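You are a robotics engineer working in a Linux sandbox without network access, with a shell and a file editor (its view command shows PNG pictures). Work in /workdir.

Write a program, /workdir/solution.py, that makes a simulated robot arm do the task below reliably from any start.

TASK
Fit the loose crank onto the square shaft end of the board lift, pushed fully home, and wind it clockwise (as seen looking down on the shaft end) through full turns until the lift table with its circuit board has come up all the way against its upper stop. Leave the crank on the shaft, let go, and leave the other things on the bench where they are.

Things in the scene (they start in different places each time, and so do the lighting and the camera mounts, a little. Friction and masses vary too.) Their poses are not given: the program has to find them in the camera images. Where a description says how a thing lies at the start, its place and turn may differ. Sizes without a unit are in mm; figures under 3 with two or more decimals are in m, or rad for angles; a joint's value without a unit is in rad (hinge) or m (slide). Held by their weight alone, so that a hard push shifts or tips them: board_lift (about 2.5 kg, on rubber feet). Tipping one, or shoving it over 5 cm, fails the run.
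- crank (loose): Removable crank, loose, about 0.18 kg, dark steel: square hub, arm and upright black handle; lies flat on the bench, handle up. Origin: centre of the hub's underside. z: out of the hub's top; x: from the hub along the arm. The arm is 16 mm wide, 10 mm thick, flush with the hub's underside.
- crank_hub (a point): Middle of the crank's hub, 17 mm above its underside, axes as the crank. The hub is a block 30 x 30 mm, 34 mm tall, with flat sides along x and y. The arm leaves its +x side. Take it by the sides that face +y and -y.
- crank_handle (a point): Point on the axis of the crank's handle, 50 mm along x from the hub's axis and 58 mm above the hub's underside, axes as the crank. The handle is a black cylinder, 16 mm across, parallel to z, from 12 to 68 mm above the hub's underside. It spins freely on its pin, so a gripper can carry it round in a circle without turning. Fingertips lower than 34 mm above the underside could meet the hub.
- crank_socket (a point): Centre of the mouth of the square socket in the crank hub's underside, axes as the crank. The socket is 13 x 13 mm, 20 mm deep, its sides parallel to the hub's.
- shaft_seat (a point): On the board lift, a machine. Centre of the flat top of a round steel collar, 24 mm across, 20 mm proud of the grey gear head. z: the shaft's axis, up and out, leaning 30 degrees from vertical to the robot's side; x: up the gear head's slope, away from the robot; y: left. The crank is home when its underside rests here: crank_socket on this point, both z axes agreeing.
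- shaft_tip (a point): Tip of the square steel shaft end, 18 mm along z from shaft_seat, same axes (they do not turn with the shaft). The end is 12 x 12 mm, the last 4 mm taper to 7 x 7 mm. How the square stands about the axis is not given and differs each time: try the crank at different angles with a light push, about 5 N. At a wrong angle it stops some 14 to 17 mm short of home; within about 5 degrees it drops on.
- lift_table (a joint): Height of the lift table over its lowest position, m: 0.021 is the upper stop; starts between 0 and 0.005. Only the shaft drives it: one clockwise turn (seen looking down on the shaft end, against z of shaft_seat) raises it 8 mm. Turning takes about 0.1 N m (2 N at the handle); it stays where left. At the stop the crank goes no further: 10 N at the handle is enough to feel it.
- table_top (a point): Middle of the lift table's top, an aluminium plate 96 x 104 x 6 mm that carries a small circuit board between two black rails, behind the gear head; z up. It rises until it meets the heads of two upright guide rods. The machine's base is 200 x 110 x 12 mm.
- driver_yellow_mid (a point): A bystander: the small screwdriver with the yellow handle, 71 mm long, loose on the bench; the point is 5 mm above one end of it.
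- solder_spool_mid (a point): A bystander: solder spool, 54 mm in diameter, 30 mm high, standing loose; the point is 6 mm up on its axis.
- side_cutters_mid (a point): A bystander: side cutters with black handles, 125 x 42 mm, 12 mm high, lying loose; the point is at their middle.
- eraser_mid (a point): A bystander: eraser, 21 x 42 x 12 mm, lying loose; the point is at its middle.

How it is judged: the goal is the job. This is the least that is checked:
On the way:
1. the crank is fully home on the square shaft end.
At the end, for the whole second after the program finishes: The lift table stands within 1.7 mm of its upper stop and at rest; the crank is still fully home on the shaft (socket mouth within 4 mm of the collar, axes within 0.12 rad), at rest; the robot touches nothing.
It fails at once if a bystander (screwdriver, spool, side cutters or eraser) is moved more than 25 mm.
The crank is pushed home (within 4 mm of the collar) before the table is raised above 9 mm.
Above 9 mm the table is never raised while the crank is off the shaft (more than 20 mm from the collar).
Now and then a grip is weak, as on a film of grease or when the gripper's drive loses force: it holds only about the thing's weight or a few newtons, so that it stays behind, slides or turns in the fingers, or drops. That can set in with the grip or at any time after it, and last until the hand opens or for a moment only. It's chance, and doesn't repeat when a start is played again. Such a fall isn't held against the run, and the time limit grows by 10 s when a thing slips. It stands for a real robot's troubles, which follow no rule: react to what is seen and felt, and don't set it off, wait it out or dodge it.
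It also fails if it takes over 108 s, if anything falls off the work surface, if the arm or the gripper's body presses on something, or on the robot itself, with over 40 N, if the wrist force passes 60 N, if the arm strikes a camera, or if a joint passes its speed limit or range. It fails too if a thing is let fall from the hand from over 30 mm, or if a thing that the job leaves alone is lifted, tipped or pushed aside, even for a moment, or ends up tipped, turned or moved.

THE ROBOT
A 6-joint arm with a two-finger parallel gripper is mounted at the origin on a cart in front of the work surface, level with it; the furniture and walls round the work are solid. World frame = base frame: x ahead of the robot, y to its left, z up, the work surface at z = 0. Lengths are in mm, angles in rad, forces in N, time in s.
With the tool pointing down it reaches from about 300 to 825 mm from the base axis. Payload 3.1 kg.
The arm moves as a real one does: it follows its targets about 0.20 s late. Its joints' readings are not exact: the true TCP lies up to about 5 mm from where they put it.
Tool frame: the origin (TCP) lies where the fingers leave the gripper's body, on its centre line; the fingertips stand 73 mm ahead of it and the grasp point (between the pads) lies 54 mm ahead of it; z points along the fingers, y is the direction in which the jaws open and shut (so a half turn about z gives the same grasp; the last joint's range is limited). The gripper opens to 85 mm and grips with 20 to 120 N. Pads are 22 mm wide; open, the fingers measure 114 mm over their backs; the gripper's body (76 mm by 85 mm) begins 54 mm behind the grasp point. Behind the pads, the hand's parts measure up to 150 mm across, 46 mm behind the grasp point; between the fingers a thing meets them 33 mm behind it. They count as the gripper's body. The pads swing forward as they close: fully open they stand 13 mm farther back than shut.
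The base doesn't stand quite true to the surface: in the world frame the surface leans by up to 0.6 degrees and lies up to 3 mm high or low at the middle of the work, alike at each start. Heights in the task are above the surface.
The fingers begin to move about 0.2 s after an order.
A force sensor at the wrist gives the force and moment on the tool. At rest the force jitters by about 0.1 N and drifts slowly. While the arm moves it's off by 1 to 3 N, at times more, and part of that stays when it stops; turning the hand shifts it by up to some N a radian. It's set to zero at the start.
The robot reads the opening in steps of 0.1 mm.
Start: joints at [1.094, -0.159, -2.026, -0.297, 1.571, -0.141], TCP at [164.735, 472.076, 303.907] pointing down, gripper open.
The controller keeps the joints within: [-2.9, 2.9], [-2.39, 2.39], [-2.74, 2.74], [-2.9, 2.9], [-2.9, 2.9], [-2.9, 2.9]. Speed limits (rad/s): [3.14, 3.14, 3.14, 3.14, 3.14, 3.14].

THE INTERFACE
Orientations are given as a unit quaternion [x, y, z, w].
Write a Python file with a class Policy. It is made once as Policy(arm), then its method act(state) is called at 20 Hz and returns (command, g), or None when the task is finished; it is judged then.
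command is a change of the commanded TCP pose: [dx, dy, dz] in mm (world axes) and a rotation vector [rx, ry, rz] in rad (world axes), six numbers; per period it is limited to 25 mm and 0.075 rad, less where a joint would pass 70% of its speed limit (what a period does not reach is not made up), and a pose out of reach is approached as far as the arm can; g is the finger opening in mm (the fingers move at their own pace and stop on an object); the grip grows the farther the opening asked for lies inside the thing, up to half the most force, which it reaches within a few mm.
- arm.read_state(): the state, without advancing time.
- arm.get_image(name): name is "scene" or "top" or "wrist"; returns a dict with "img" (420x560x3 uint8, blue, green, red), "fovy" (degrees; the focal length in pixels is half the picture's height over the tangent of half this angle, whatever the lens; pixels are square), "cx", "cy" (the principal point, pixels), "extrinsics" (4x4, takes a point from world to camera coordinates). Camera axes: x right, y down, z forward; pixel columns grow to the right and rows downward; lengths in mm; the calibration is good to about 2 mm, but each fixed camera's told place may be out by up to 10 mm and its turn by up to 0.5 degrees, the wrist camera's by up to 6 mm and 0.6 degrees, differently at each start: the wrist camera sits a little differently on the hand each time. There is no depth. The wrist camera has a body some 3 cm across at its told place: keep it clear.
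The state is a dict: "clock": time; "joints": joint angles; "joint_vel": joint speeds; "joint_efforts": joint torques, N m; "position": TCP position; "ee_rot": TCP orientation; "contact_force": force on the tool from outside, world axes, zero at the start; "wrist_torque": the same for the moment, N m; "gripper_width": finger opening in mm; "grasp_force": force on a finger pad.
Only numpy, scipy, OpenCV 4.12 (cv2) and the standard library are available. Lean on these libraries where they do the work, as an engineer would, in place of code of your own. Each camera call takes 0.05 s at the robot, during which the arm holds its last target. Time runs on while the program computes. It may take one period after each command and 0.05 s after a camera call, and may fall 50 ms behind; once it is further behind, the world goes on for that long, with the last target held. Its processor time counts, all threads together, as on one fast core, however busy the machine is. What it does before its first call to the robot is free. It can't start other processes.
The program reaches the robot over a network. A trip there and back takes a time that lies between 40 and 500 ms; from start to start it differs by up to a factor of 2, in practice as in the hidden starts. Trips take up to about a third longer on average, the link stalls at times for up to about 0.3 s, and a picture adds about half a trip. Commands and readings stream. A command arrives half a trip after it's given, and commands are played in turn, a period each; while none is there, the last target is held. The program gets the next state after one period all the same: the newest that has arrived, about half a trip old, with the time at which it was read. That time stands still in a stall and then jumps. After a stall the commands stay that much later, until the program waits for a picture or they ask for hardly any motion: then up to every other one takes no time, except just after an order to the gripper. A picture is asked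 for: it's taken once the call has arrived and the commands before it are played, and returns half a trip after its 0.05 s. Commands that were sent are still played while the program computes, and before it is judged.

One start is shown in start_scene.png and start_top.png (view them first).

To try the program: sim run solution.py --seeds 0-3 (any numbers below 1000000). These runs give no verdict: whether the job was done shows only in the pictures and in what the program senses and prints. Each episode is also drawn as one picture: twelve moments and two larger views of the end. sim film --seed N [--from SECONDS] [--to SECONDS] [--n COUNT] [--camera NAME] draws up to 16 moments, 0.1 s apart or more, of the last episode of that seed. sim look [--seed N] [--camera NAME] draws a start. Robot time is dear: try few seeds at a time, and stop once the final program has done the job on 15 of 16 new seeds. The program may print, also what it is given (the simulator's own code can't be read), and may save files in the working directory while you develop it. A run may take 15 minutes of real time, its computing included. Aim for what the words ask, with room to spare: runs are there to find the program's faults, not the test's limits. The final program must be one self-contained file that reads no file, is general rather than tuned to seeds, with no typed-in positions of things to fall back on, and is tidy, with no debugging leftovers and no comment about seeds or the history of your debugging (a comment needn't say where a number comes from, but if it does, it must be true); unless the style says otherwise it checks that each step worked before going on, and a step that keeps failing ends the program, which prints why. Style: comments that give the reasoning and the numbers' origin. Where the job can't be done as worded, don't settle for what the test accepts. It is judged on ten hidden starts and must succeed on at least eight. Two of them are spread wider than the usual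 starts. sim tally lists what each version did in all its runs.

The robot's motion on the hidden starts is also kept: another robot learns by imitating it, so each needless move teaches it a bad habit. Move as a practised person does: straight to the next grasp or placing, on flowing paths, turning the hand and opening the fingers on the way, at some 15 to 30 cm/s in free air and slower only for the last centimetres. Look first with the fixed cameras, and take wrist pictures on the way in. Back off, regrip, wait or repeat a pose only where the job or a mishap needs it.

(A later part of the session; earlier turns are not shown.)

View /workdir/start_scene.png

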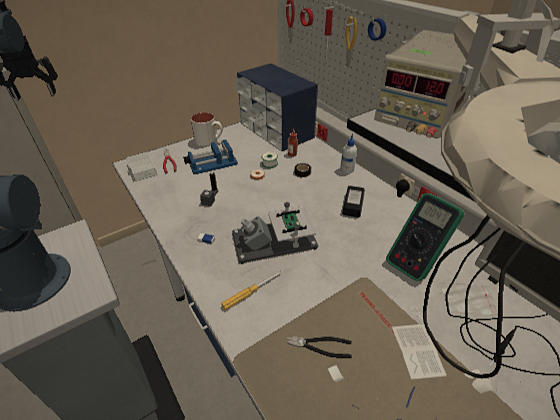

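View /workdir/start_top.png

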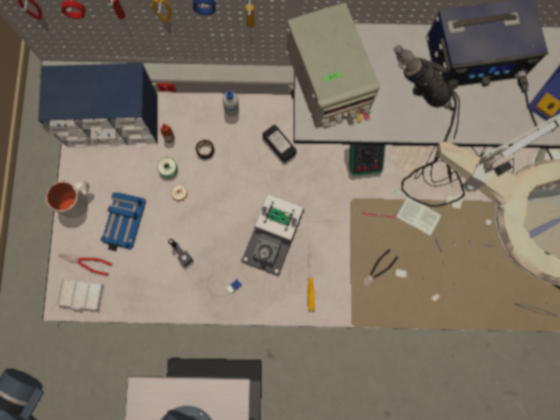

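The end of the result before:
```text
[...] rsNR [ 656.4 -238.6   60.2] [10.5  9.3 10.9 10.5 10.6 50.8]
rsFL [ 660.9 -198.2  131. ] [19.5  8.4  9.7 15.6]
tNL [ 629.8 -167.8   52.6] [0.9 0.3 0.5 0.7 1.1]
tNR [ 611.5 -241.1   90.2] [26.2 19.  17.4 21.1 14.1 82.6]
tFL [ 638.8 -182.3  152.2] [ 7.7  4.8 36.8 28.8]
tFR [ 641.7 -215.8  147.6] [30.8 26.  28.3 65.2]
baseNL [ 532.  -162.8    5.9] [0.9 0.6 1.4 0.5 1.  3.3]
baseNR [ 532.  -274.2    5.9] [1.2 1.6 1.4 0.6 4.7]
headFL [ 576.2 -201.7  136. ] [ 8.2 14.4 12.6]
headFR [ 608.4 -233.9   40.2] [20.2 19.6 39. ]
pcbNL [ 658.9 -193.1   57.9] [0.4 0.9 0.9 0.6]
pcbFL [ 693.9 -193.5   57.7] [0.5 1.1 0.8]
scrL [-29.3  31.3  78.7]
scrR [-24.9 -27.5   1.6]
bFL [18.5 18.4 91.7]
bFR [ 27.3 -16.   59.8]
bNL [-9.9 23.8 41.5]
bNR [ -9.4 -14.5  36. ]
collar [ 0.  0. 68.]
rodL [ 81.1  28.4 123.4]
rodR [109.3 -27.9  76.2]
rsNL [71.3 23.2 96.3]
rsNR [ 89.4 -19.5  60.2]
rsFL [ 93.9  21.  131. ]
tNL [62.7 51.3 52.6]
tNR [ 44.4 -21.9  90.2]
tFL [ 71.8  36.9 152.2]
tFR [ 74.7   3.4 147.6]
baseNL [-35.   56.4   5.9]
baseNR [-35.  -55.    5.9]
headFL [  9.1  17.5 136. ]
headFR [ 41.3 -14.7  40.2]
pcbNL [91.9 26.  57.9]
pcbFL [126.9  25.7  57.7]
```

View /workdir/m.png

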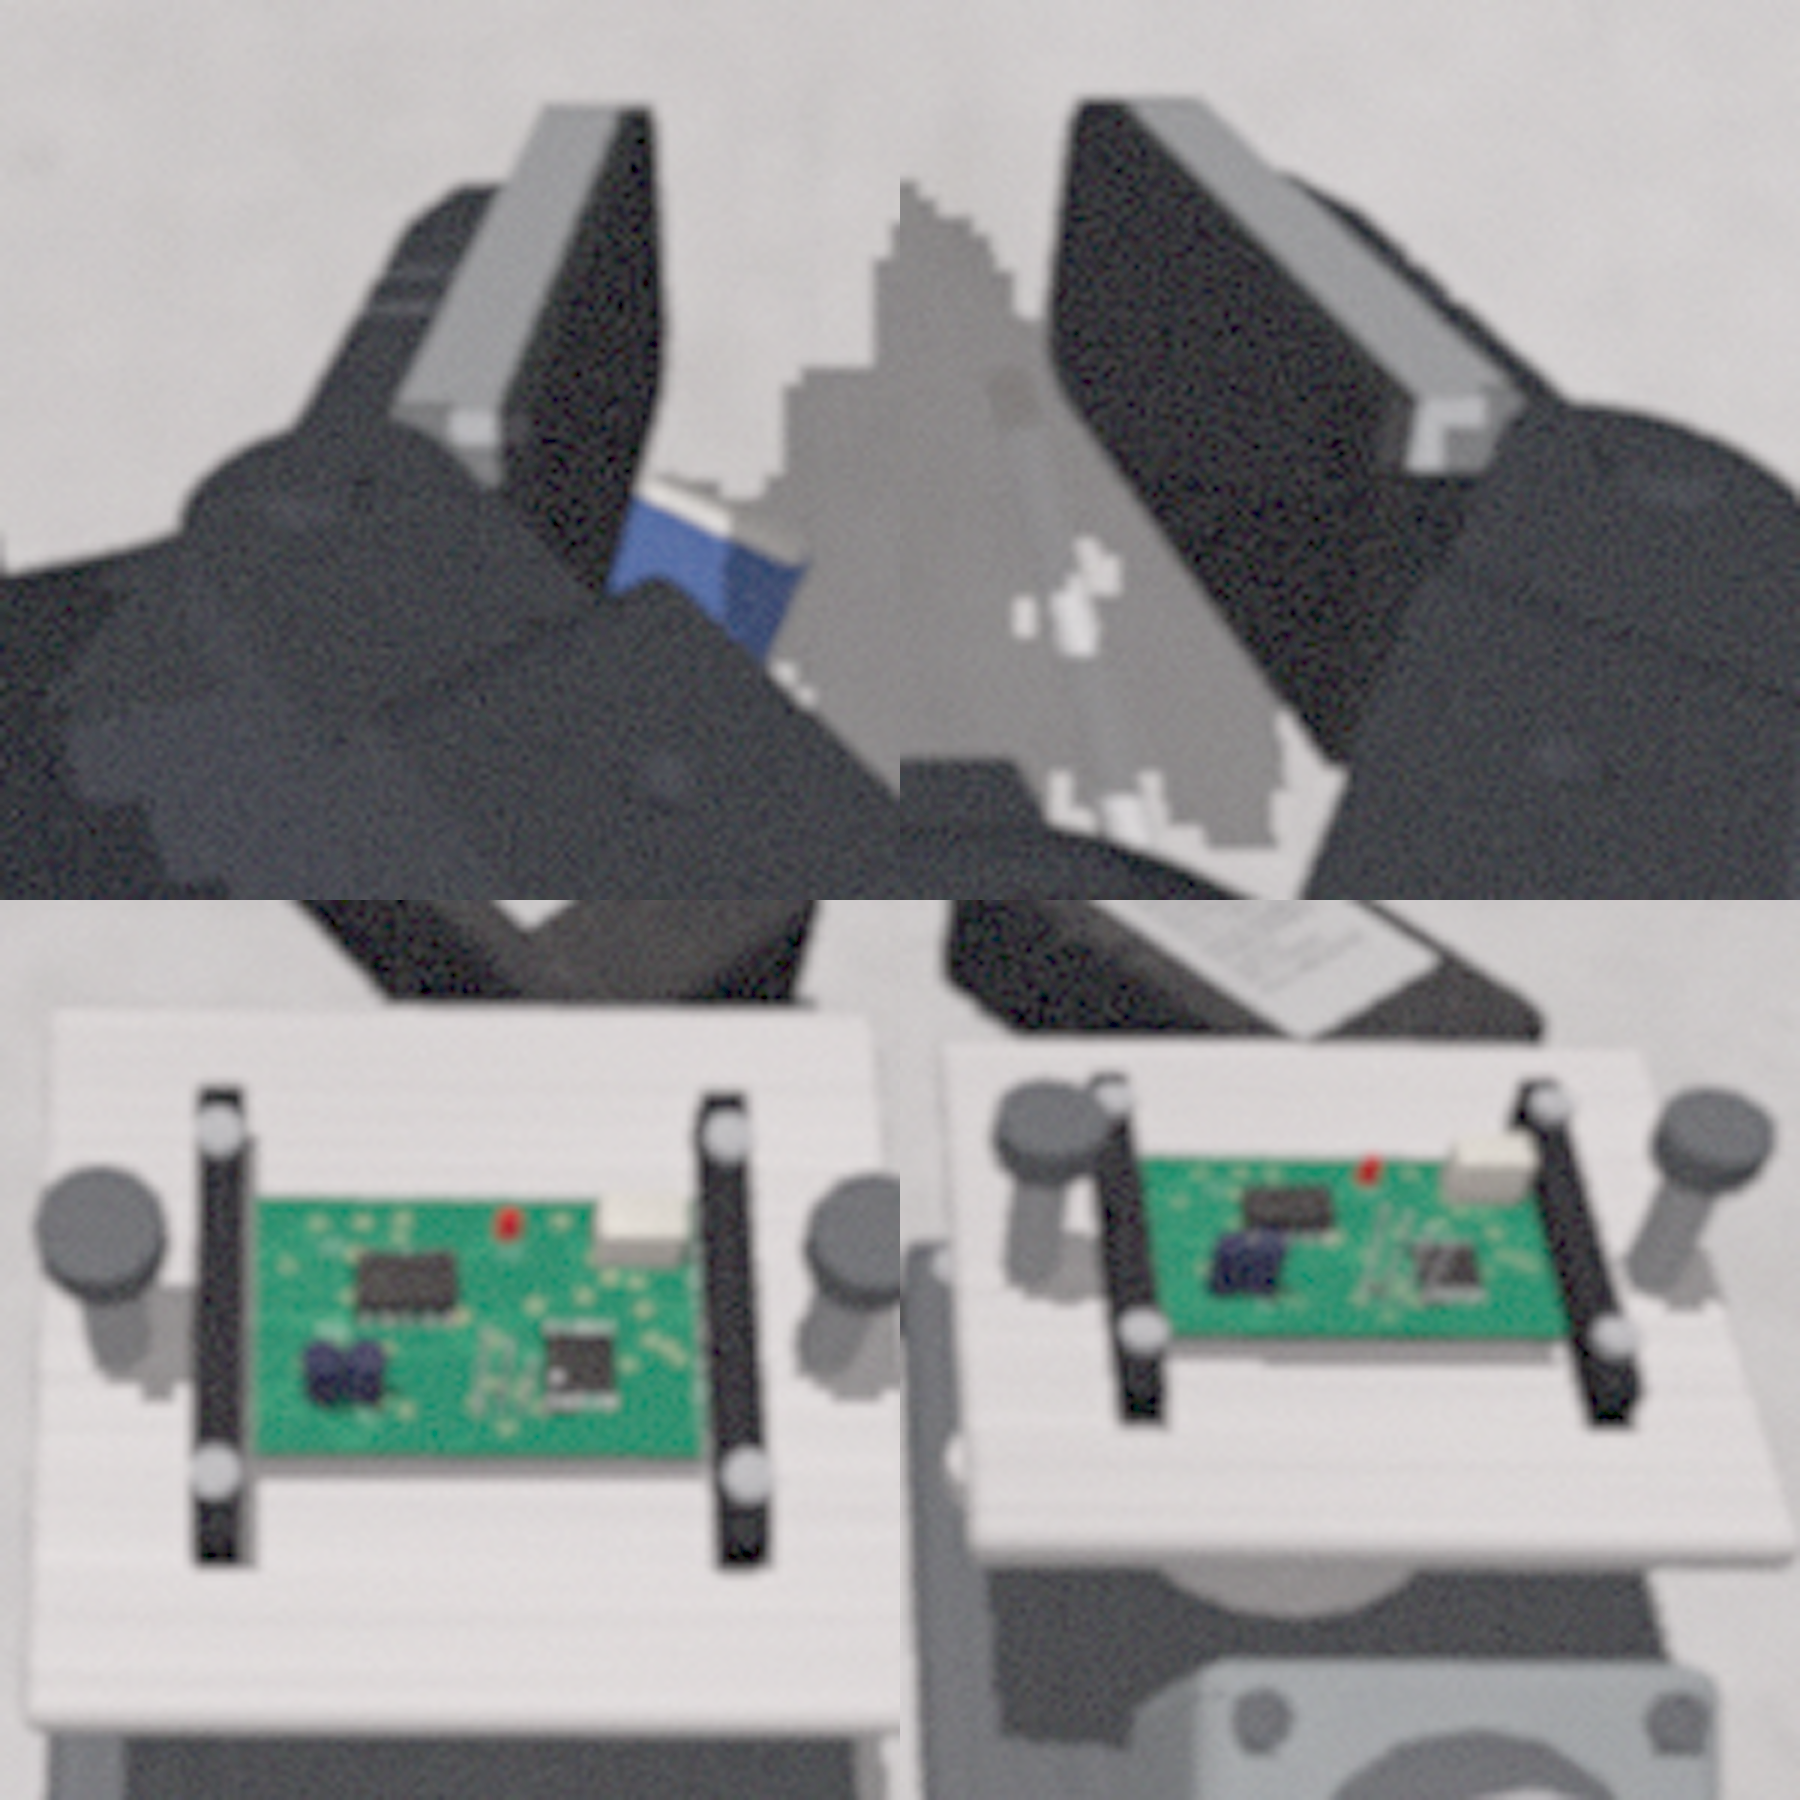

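```bash
cd /workdir; python3 - <<'E'
s=open('t3.py').read()
s=s.replace("X={}\n","""for k in [k for k in O if k.endswith('L')]:
    r=k[:-1]+'R'
    if r not in O: O[k].pop('l7',0); continue
    a,b=O[k].pop('l7',None),O[r].pop('l7',None)
    if a:O[r]['l7']=a
    if b:O[k]['l7']=b
X={}
""")
open('t3.py','w').write(s)
E
python3 t3.py
```

```text
scrL [ 541.6 -172.8   11.4] [0.9 0.6 0.6 0.3 1.  1.5 1.4]
scrR [ 542.1 -264.6    6.6] [1.  1.6 0.7 1.8 0.7]
bFL [ 593.3 -195.8   64.7] [0.6 0.8 0.6 0.9 0.9 2.2]
bFR [ 593.  -241.7   65.4] [0.4 0.9 0.7 1.2 0.8 1.9]
bNL [ 557.2 -195.1   40.7] [0.9 0.6 0.6 1.  1. ]
bNR [ 556.5 -241.7   43.9] [1.1 0.7 0.5 0.1]
collar [ 567.  -219.2   68. ] [0.1 1.2 0.6 1.1 2.2]
rodL [ 678.4 -177.1   74.2] [0.8 0.8 0.3 0.9 2.  1.4]
rodR [ 678.3 -262.2   73.5] [1.3 1.3 0.8 0.5 2.2 1.4]
rsNL [ 656.5 -188.9   61.6] [1.6 3.7 1.  0.6 1.  2.6]
rsNR [ 657.4 -248.7   60.5] [2.4 2.8 2.  0.5 2.  3.9]
rsFL [ 698.9 -189.7   64.4] [0.2 0.6 0.5]
tNL [ 628.1 -167.    52.5] [2.1 1.7 1.9 2.4 1.2 8.5]
tNR [ 629.3 -270.    52.2] [0.2 0.5 0.5 0.8 0.4]
tFL [ 725.3 -167.    50.8] [0.4 0.6 0.8 1.4]
tFR [ 725.3 -271.    50.1] [1.  0.7 3.7 3.5]
baseNL [ 532.  -162.8    5.9] [0.9 0.6 1.4 0.5 1.  3.3]
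baseNR [ 532.  -274.2    5.9] [1.2 1.6 1.4 0.6 4.7]
headFL [ 600.3 -189.6   65.6] [1.1 1.4 1.7]
headFR [ 601.  -248.4   63.3] [1.1 1.5 1.8]
pcbNL [ 658.9 -193.1   57.9] [0.4 0.9 0.9 0.6]
pcbFL [ 693.9 -193.5   57.7] [0.5 1.1 0.8]
scrL [-25.5  46.3  11.4]
scrR [-25.  -45.4   6.6]
bFL [26.2 23.4 64.7]
bFR [ 25.9 -22.5  65.4]
bNL [-9.8 24.  40.7]
bNR [-10.6 -22.6  43.9]
collar [ 0.  0. 68.]
rodL [111.4  42.   74.2]
rodR [111.2 -43.   73.5]
rsNL [89.4 30.2 61.6]
rsNR [ 90.4 -29.5  60.5]
rsFL [131.9  29.4  64.4]
tNL [61.1 52.2 52.5]
tNR [ 62.2 -50.9  52.2]
tFL [158.3  52.2  50.8]
tFR [158.3 -51.9  50.1]
baseNL [-35.   56.4   5.9]
baseNR [-35.  -55.    5.9]
headFL [33.2 29.6 65.6]
headFR [ 33.9 -29.3  63.3]
pcbNL [91.9 26.  57.9]
pcbFL [126.9  25.7  57.7]
```

```bash
cd /workdir; cat > vis.py <<'E'
import cv2, numpy as np
from scipy.spatial.transform import Rotation as R
from scipy.optimize import least_squares
from scipy.ndimage import map_coordinates

def box(x0,x1,y0,y1,z0,z1):
    return np.array([[x,y,z] for x in (x0,x1) for y in (y0,y1) for z in (z0,z1)],float)
def cyl(x,y,r,z0,z1,n=16):
    a=np.arange(n)*2*np.pi/n
    return np.vstack([np.c_[x+r*np.cos(a),y+r*np.sin(a),np.full(n,z)] for z in (z0,z1)])
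def pose(p=(0,0,0),r=(0,0,0)):
    T=np.eye(4);T[:3,:3]=R.from_rotvec(r).as_matrix();T[:3,3]=p;return T
def ap(T,P): return np.asarray(P)@T[:3,:3].T+T[:3,3]
LEAN=pose(r=(0,-np.pi/6,0))
class View:
    def __init__(s,c):
        s.img=c['img'];s.T=c['extrinsics'];s.f=210/np.tan(np.radians(c['fovy'])/2);s.c=np.array([c['cx'],c['cy']]);s.k=0
        g=cv2.cvtColor(s.img,cv2.COLOR_BGR2GRAY).astype('f4')
        s.g=np.sqrt(cv2.GaussianBlur(g,(0,0),0.7)+5)
    def proj(s,P):
        q=ap(s.T,P);u=q[:,:2]/q[:,2:]
        return s.c+s.f*u*(1+s.k*(u*u).sum(1,keepdims=True))
def outline(view,parts,V,step=3):
    uv=view.proj(V);ids=np.zeros((420,560),'u1');o=0;out=[]
    tones=np.array([.7]+[p[0] for p in parts])
    for k,p in enumerate(parts,1):
        n=len(p[1]);h=cv2.convexHull(uv[o:o+n].astype('f4'),returnPoints=False)[:,0]+o;o+=n
        cv2.fillConvexPoly(ids,np.round(uv[h]*16).astype('i4'),k,shift=4)
        if len(p)>2: continue
        h2=np.roll(h,-1);d=uv[h2]-uv[h];L=np.linalg.norm(d,axis=1);c=np.r_[0,np.cumsum(L)]
        s=np.arange(0.5,c[-1],step);e=np.searchsorted(c,s)-1;t=(s-c[e])/L[e]
        out.append(np.c_[np.full(len(s),k),h[e],h2[e],t,d[e,1]/L[e],-d[e,0]/L[e]])
    out=np.vstack(out);k,i,j=out[:,:3].astype(int).T;t=out[:,3:4];n=out[:,4:]
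    z=ap(view.T,V)[:,2:];t=t*z[i]/(t*z[i]+(1-t)*z[j])
    q=view.proj(V[i]*(1-t)+V[j]*t)
    def at(q): q=np.clip(np.round(q).astype(int),0,[559,419]);return ids[q[:,1],q[:,0]]
    beyond=at(q+2*n);con=np.log(tones[beyond]/tones[k])
    ok=(at(q-1.5*n)==k)&(beyond<k)&(abs(con)>.25)&(q>6).all(1)&(q<[553,413]).all(1)
    return k[ok],i[ok],j[ok],t[ok],q[ok],(n*np.sign(con)[:,None])[ok]
def search(view,q,n,reach):
    s=np.arange(-reach-1,reach+1.01,.5);P=q[:,None]+s[None,:,None]*n[:,None]
    pr=map_coordinates(view.g,[P[...,1],P[...,0]],order=1,mode='nearest')
    g=pr[:,2:]-pr[:,:-2];s=s[1:-1]
    pk=(g[:,1:-1]>=g[:,:-2])&(g[:,1:-1]>g[:,2:])&(g[:,1:-1]>.15)
    b=np.argmax(pk*g[:,1:-1]/(1+(s[1:-1]/reach*1.5)**2),1)+1;r=np.arange(len(q))
    a0,a1,a2=g[r,b-1],g[r,b],g[r,b+1]
    d=s[b]+.25*(a0-a2)/np.minimum(a0-2*a1+a2,-1e-6)
    return d,pk.any(1)
def draw(view,q,k=3,good=None):
    im=(255*(cv2.resize(view.img,None,fx=k,fy=k,interpolation=cv2.INTER_CUBIC)/255.)**.7).astype('u1')
    for a,p in enumerate(q): cv2.circle(im,tuple(np.round(((p+.5)*k-.5)*16).astype(int)),16,(0,255,0) if good is None or good[a] else (0,0,255),-1,cv2.LINE_AA,4)
    return im
D0=dict(bx=-35,bz=-59,sx=-25.3,sy=45.8,sz=-58,sr=4.5,hx=28,hy=29.5,hz=-20,ox=21.3,oy=23,oz=-17.5,orr=3.5,br=20,bo=-17,
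 tx=110,tz=-16,ry=30,rw=2.5,rl=32,rh=8,qx=22,qr=3,qh=10,gy=43,gr=7,gz=6,gh=4,px=17.5,py=26,pz=6,cr=12,bw=55,tw=52,tl=48)
def lift(d,h=0,sq=0):
    from types import SimpleNamespace as NS
    d=NS(**d);L=lambda P:ap(LEAN,P);tz=d.tz+h
    P=[(.22,box(d.bx,d.bx+200,-d.bw,d.bw,d.bz-9,d.bz-1))]
    P+=[(.7,cyl(d.sx,y,d.sr,d.sz-1,d.sz)) for y in(-d.sy,d.sy)]
    P+=[(.3,L(box(-d.hx,d.hx,-d.hy,d.hy,-48,d.hz)),0),(.4,L(box(-d.hx,d.hx,-d.hy,d.hy,d.hz,d.hz)))]
    P+=[(.22,L(cyl(x,y,d.orr,-20,d.oz))) for x in(-d.ox,d.ox) for y in (-d.oy,d.oy)]
    P+=[(.22,L(cyl(0,0,d.br,-20,d.bo))),(.45,L(cyl(0,0,d.cr,d.bo,0))),(.65,L(cyl(0,0,d.cr,0,0)))]
    P+=[(.5,L(ap(pose(r=(0,0,sq)),np.vstack([box(-6,6,-6,6,0,14),box(-3.5,3.5,-3.5,3.5,18,18)]))),0)]
    P+=[(.8,box(d.tx-d.tl,d.tx+d.tl,-d.tw,d.tw,tz-3,tz))]
    P+=[(.3,box(d.tx-d.px,d.tx+d.px,-d.py,d.py,tz+d.pz-2,tz+d.pz),0)]
    P+=[(.06,box(d.tx-d.rl,d.tx+d.rl,y-d.rw,y+d.rw,tz,tz+d.rh)) for y in(-d.ry,d.ry)]
    P+=[(.7,cyl(d.tx+x,y,d.qr,tz+d.rh,tz+d.qh),0) for x in(-d.qx,d.qx) for y in(-d.ry,d.ry)]
    P+=[(.35,cyl(d.tx,y,4,tz,d.gz-d.gh)) for y in(-d.gy,d.gy)]
    P+=[(.22,cyl(d.tx,y,d.gr,d.gz-d.gh,d.gz)) for y in(-d.gy,d.gy)]
    return P
def verts(P): return np.vstack([p[1] for p in P])
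E
cat > t4.py <<'E'
from vis import *
import pickle
np.set_printoptions(precision=2,suppress=True,linewidth=200)
log,pics=pickle.load(open('data/survey0.pkl','rb'))
P={p[0]:p[1] for p in pics}
tags=[f'l{i}' for i in range(1,8)]+['l2_moving','l3_moving','l4_moving','l5_moving','l6_moving']
views=[View(P[t]) for t in tags]
names=list(D0);n=len(names)
x=np.r_[[D0[k] for k in names],np.zeros(4),np.zeros(6*len(views))]
x0=x.copy()
sig=np.r_[[0.05 if k in('bw','tw','tl','hz') else .3 if k=='cr' else 3 for k in names],0.1,3,1,1,np.tile([4,4,4,.02,.02,.02],len(views))]
def T(x,a): e=x[n+4+6*a:][:6];return pose(e[:3]+[567,-219,68],e[3:])
c0=views[0].c.copy();f0=views[0].f
def setc(v,x): v.k=x[n];v.f=f0+x[n+1];v.c=c0+x[n+2:n+4]
for it,reach in enumerate([6,4,3,2,2]):
    parts=lift(dict(zip(names,x)));V=verts(parts);M=[]
    for a,v in enumerate(views):
        setc(v,x)
        k,i,j,t,q,nn=outline(v,parts,ap(T(x,a),V));d,ok=search(v,q,nn,reach)
        M.append((i[ok],j[ok],t[ok],(q+d[:,None]*nn)[ok],nn[ok],k[ok],q[ok]))
    def res(x):
        V=verts(lift(dict(zip(names,x))));r=[]
        for a,(v,(i,j,t,e,nn,_,_)) in enumerate(zip(views,M)):
            setc(v,x);r.append(((v.proj(ap(T(x,a),V[i]*(1-t)+V[j]*t))-e)*nn).sum(1))
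        r=np.concatenate(r);sc=reach/6
        return np.r_[np.sign(r)*sc*np.sqrt(np.log1p((r/sc)**2)),(x-x0)/sig]
    if it==0:
        s0=sig.copy();sig[:n]=.01
    else: sig=s0
    o=least_squares(res,x,x_scale=sig,max_nfev=12);x=o.x;print(it,np.median(abs(o.fun)),x[n:n+4])
print({k:round(float(v),2) for k,v in zip(names,x)})
for t,e in zip(tags,x[n+4:].reshape(-1,6)):print(t,e[:3],np.degrees(e[3:]))
ims=[]
parts=lift(dict(zip(names,x)));V=verts(parts)
for a in (2,4,5,6):
    v=views[a];k,i,j,t,q,nn=outline(v,parts,ap(T(x,a),V));d,ok=search(v,q,nn,2);c=np.clip(q.mean(0),150,[410,270]).astype(int)*3
    ims.append(draw(v,q,3,ok&(abs(d)<.7))[c[1]-450:c[1]+450,c[0]-450:c[0]+450])
cv2.imwrite('m.png',np.vstack([np.hstack(ims[:2]),np.hstack(ims[2:])]))
E
time python3 t4.py
```

View /workdir/m.png

```text
0 0.3957425763971004 [ 0.02 -5.5   1.61  1.34]
1 0.23294680835158857 [ 0.01 -1.09  0.63 -0.26]
2 0.22455728161863406 [ 0.01 -0.85  0.4  -0.37]
3 0.21004664660346245 [ 0.01 -0.13  0.14 -0.23]
4 0.20852878494434185 [ 0.01 -0.03  0.03 -0.17]
{'bx': -35.09, 'bz': -60.82, 'sx': -25.35, 'sy': 45.3, 'sz': -56.68, 'sr': 4.91, 'hx': 27.87, 'hy': 29.42, 'hz': -20.05, 'ox': 21.09, 'oy': 23.05, 'oz': -16.06, 'orr': 3.03, 'br': 19.72, 'bo': -13.67, 'tx': 110.02, 'tz': -15.62, 'ry': 30.0, 'rw': 2.34, 'rl': 29.09, 'rh': 6.73, 'qx': 22.0, 'qr': 3.0, 'qh': 10.0, 'gy': 41.98, 'gr': 7.04, 'gz': 7.66, 'gh': 4.62, 'px': 17.5, 'py': 26.0, 'pz': 6.0, 'cr': 12.05, 'bw': 54.95, 'tw': 52.04, 'tl': 48.03}
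l1 [-0.55  0.15  2.84] [ 0.97  0.05 -0.27]
l2 [-0.97  0.24  1.46] [ 1.01 -0.28  0.04]
l3 [-1.12 -0.51  2.09] [ 1.04 -0.3   0.07]
l4 [-0.47 -0.34  2.82] [ 1.01 -0.29  0.02]
l5 [ 0.42 -0.79  0.63] [ 0.76 -0.22  0.22]
l6 [ 1.61 -2.02  1.72] [ 0.67  0.09 -0.05]
l7 [-0.28  2.15  1.02] [ 0.46 -0.5   0.07]
l2_moving [-1.08  0.13  1.64] [ 1.02 -0.32  0.02]
l3_moving [-0.99 -0.16  1.84] [ 0.99 -0.22  0.04]
l4_moving [-0.8  -0.4   1.99] [ 0.99 -0.26  0.03]
l5_moving [ 0.04 -0.64  1.37] [ 1.06 -0.2   0.21]
l6_moving [ 1.4  -2.01  1.67] [ 0.67  0.01 -0.05]

real	0m18.368s
user	0m56.783s
sys	0m0.334s
```

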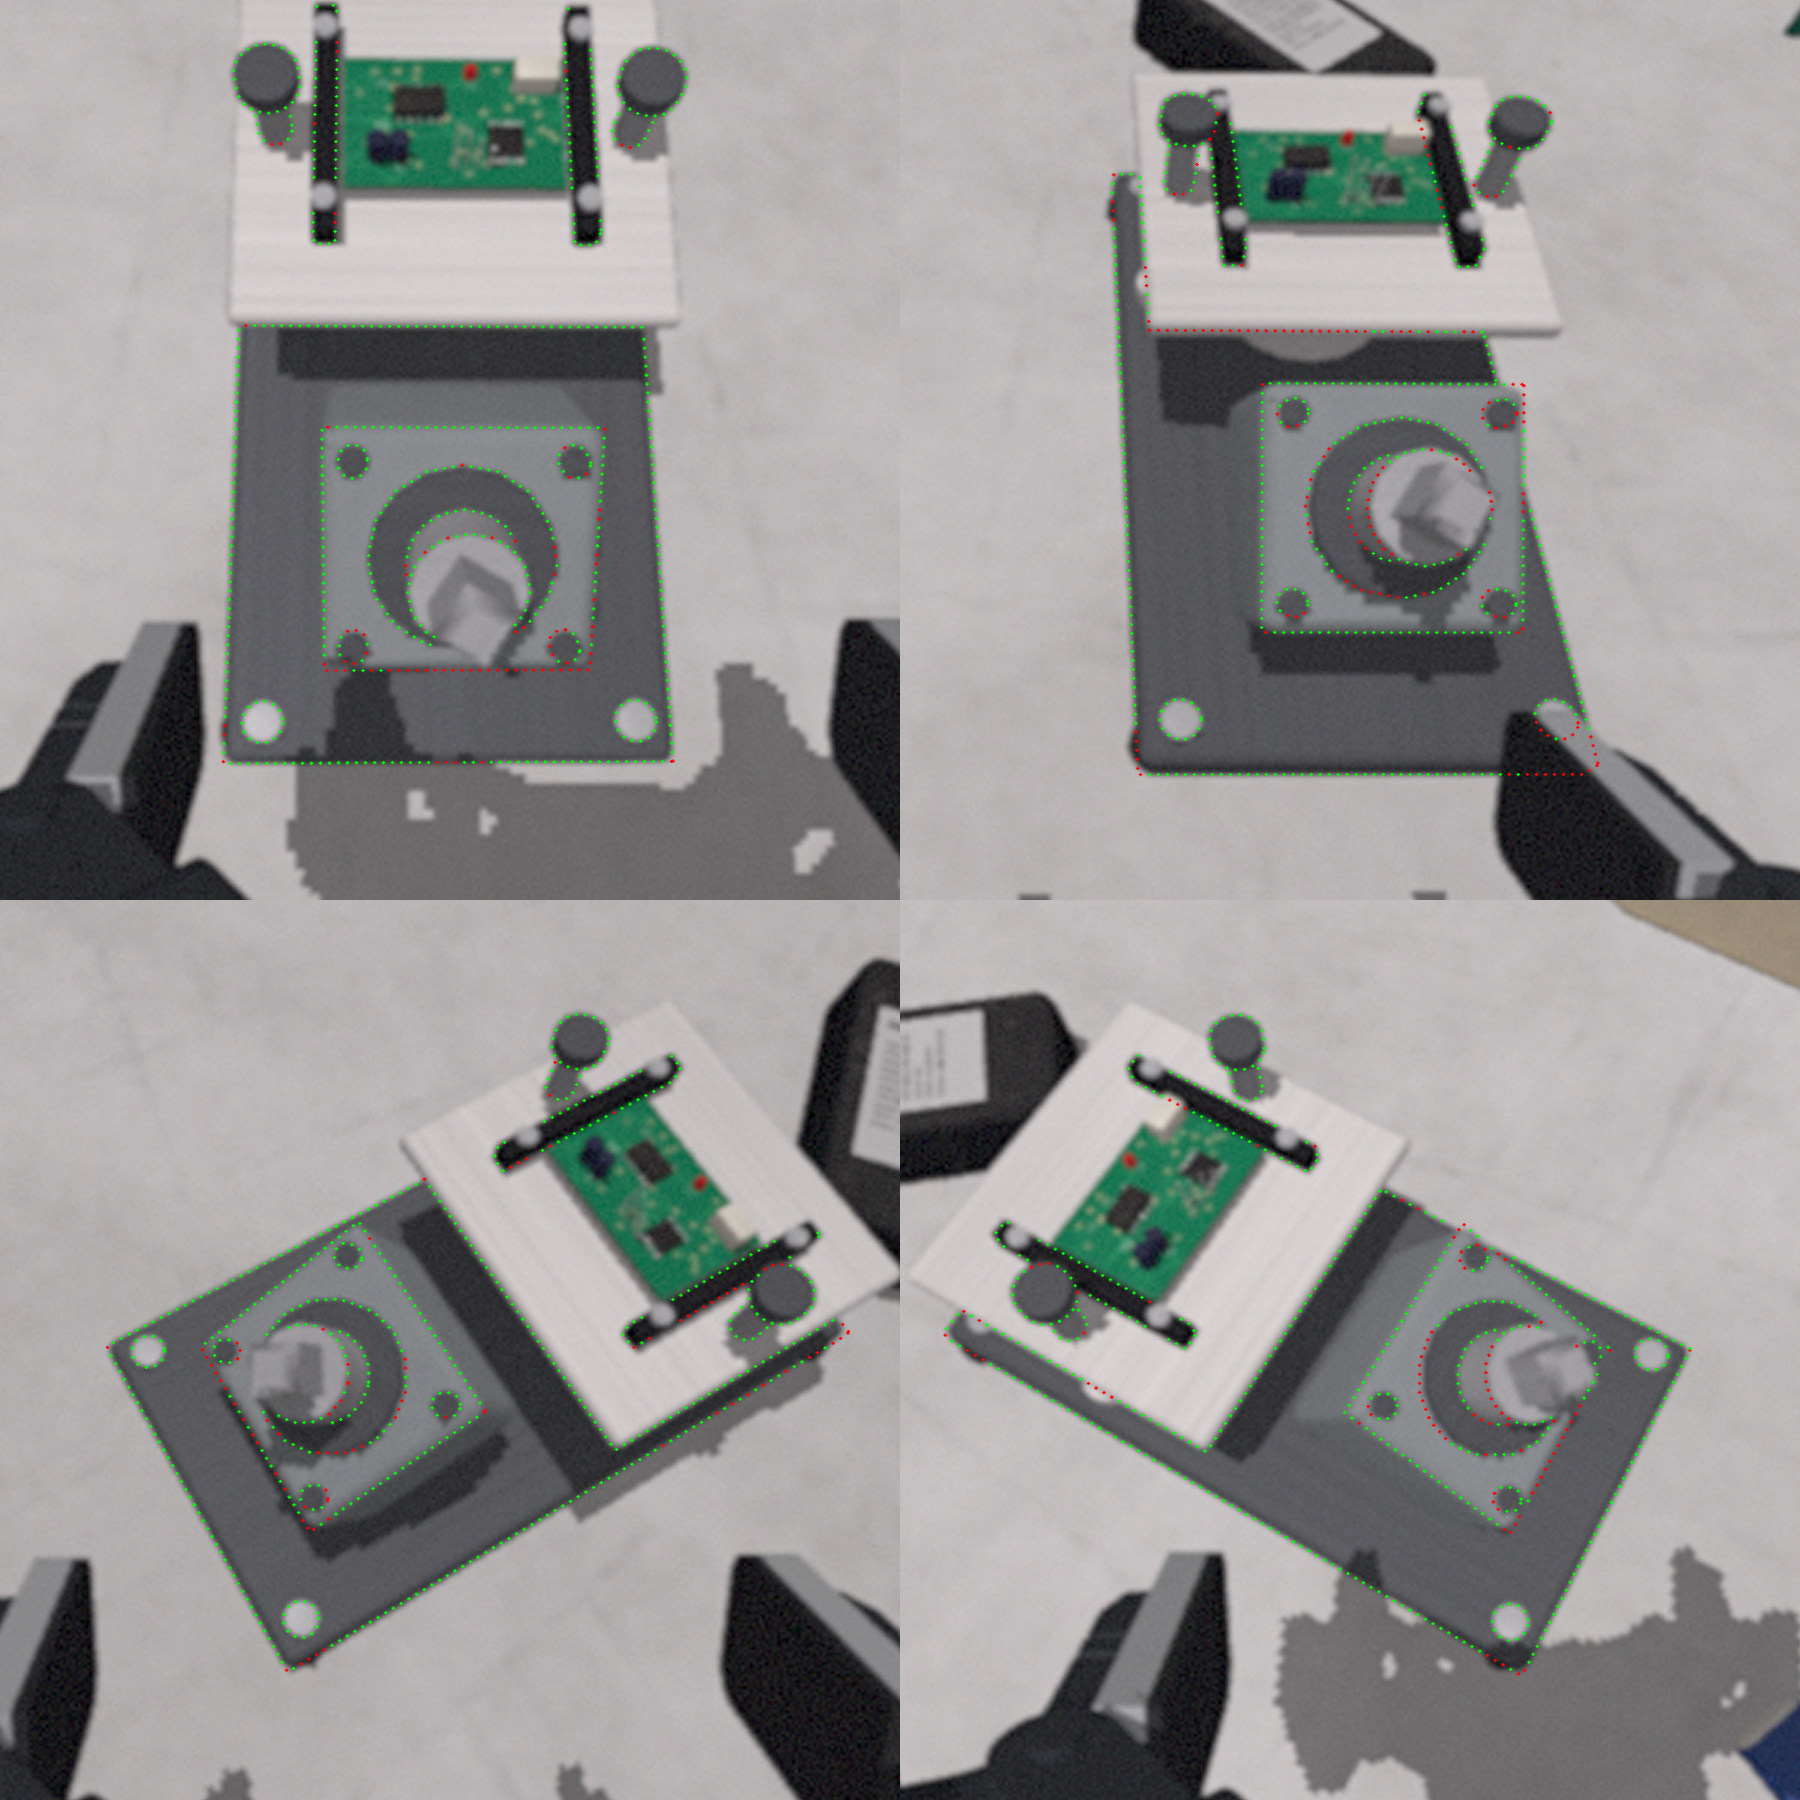

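```bash
cd /workdir; export OMP_NUM_THREADS=1 OPENBLAS_NUM_THREADS=1; python3 - <<'E'
s=open('vis.py').read()
s=s.replace("s.g=np.sqrt(cv2.GaussianBlur(g,(0,0),0.7)+5)","s.g=cv2.GaussianBlur(g,(0,0),0.7)").replace("(g[:,1:-1]>.15)","(g[:,1:-1]>1.5)")
s=s.replace("-20,d.oz","d.hz,d.oz").replace("-20,d.bo","d.hz,d.bo").replace("tz-3,tz)","tz-d.tt,tz)").replace("d.bz-9,d.bz-1","d.bz-d.bt,d.bz-1").replace("d.sz-1,d.sz","d.sz-2,d.sz")
s=s.replace("def lift(","""D0.update({'bx': -34.3, 'bz': -61.5, 'sx': -24.5, 'sy': 45.3, 'sz': -58, 'sr': 4.91, 'hx': 27.87, 'hy': 29.42, 'hz': -21.5, 'ox': 21.09, 'oy': 23.05, 'oz': -18.5, 'orr': 3.03, 'br': 19.72, 'bo': -16, 'tx': 110.8, 'tz': -17, 'ry': 30.0, 'rw': 2.34, 'rl': 29.09, 'rh': 6.73,'gy': 41.98, 'gr': 7.04, 'gz': 6.3, 'gh': 4.62,'tt':5,'bt':11})
def lift(""")
open('vis.py','w').write(s)
s=open('t4.py').read()
s=s.replace(",'hz')",")").replace("[567,-219,68]","[565.7,-219,71.3]").replace("0.1,3,1,1,","0.001,.01,.01,.01,").replace("[6,4,3,2,2]","[6,4,3,3,2,2]")
open('t4.py','w').write(s)
E
python3 t4.py
```

View /workdir/m.png

```text
0 0.32088988207125274 [-0.  0.  0. -0.]
1 0.18796425798679176 [-0. -0.  0. -0.]
2 0.19526600119447451 [-0. -0.  0. -0.]
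3 0.19701921231246633 [-0. -0.  0. -0.]
4 0.1781179772800459 [-0. -0. -0.  0.]
5 0.17678300948271797 [-0. -0. -0.  0.]
{'bx': -34.52, 'bz': -61.82, 'sx': -24.55, 'sy': 45.13, 'sz': -56.92, 'sr': 4.66, 'hx': 27.57, 'hy': 29.3, 'hz': -21.85, 'ox': 20.96, 'oy': 23.01, 'oz': -17.27, 'orr': 3.11, 'br': 19.73, 'bo': -14.81, 'tx': 110.74, 'tz': -16.46, 'ry': 30.06, 'rw': 2.66, 'rl': 29.64, 'rh': 6.41, 'qx': 22.0, 'qr': 3.0, 'qh': 10.0, 'gy': 42.02, 'gr': 7.2, 'gz': 6.56, 'gh': 4.84, 'px': 17.5, 'py': 26.0, 'pz': 6.0, 'cr': 11.9, 'bw': 55.0, 'tw': 52.0, 'tl': 48.02, 'tt': 2.53, 'bt': 7.48}
l1 [0.36 0.08 1.36] [ 1.02  0.03 -0.25]
l2 [-0.17  0.27 -0.06] [ 0.97 -0.02  0.  ]
l3 [-0.23 -0.46  0.42] [ 0.98 -0.02  0.02]
l4 [ 0.07 -0.36  1.34] [0.99 0.02 0.01]
l5 [ 0.43 -0.51  0.02] [0.85 0.11 0.17]
l6 [ 2.37 -2.01  0.23] [ 0.65  0.3  -0.02]
l7 [ 0.41  2.06 -0.56] [ 0.66 -0.38  0.11]
l2_moving [-0.2   0.13  0.09] [ 0.99 -0.06 -0.01]
l3_moving [-0.14 -0.14  0.21] [0.94 0.03 0.01]
l4_moving [-0.06 -0.44  0.49] [ 0.99 -0.03  0.03]
l5_moving [ 0.37 -0.5   0.21] [1.04 0.07 0.14]
l6_moving [ 2.22 -2.    0.1 ] [ 0.68  0.27 -0.  ]
```

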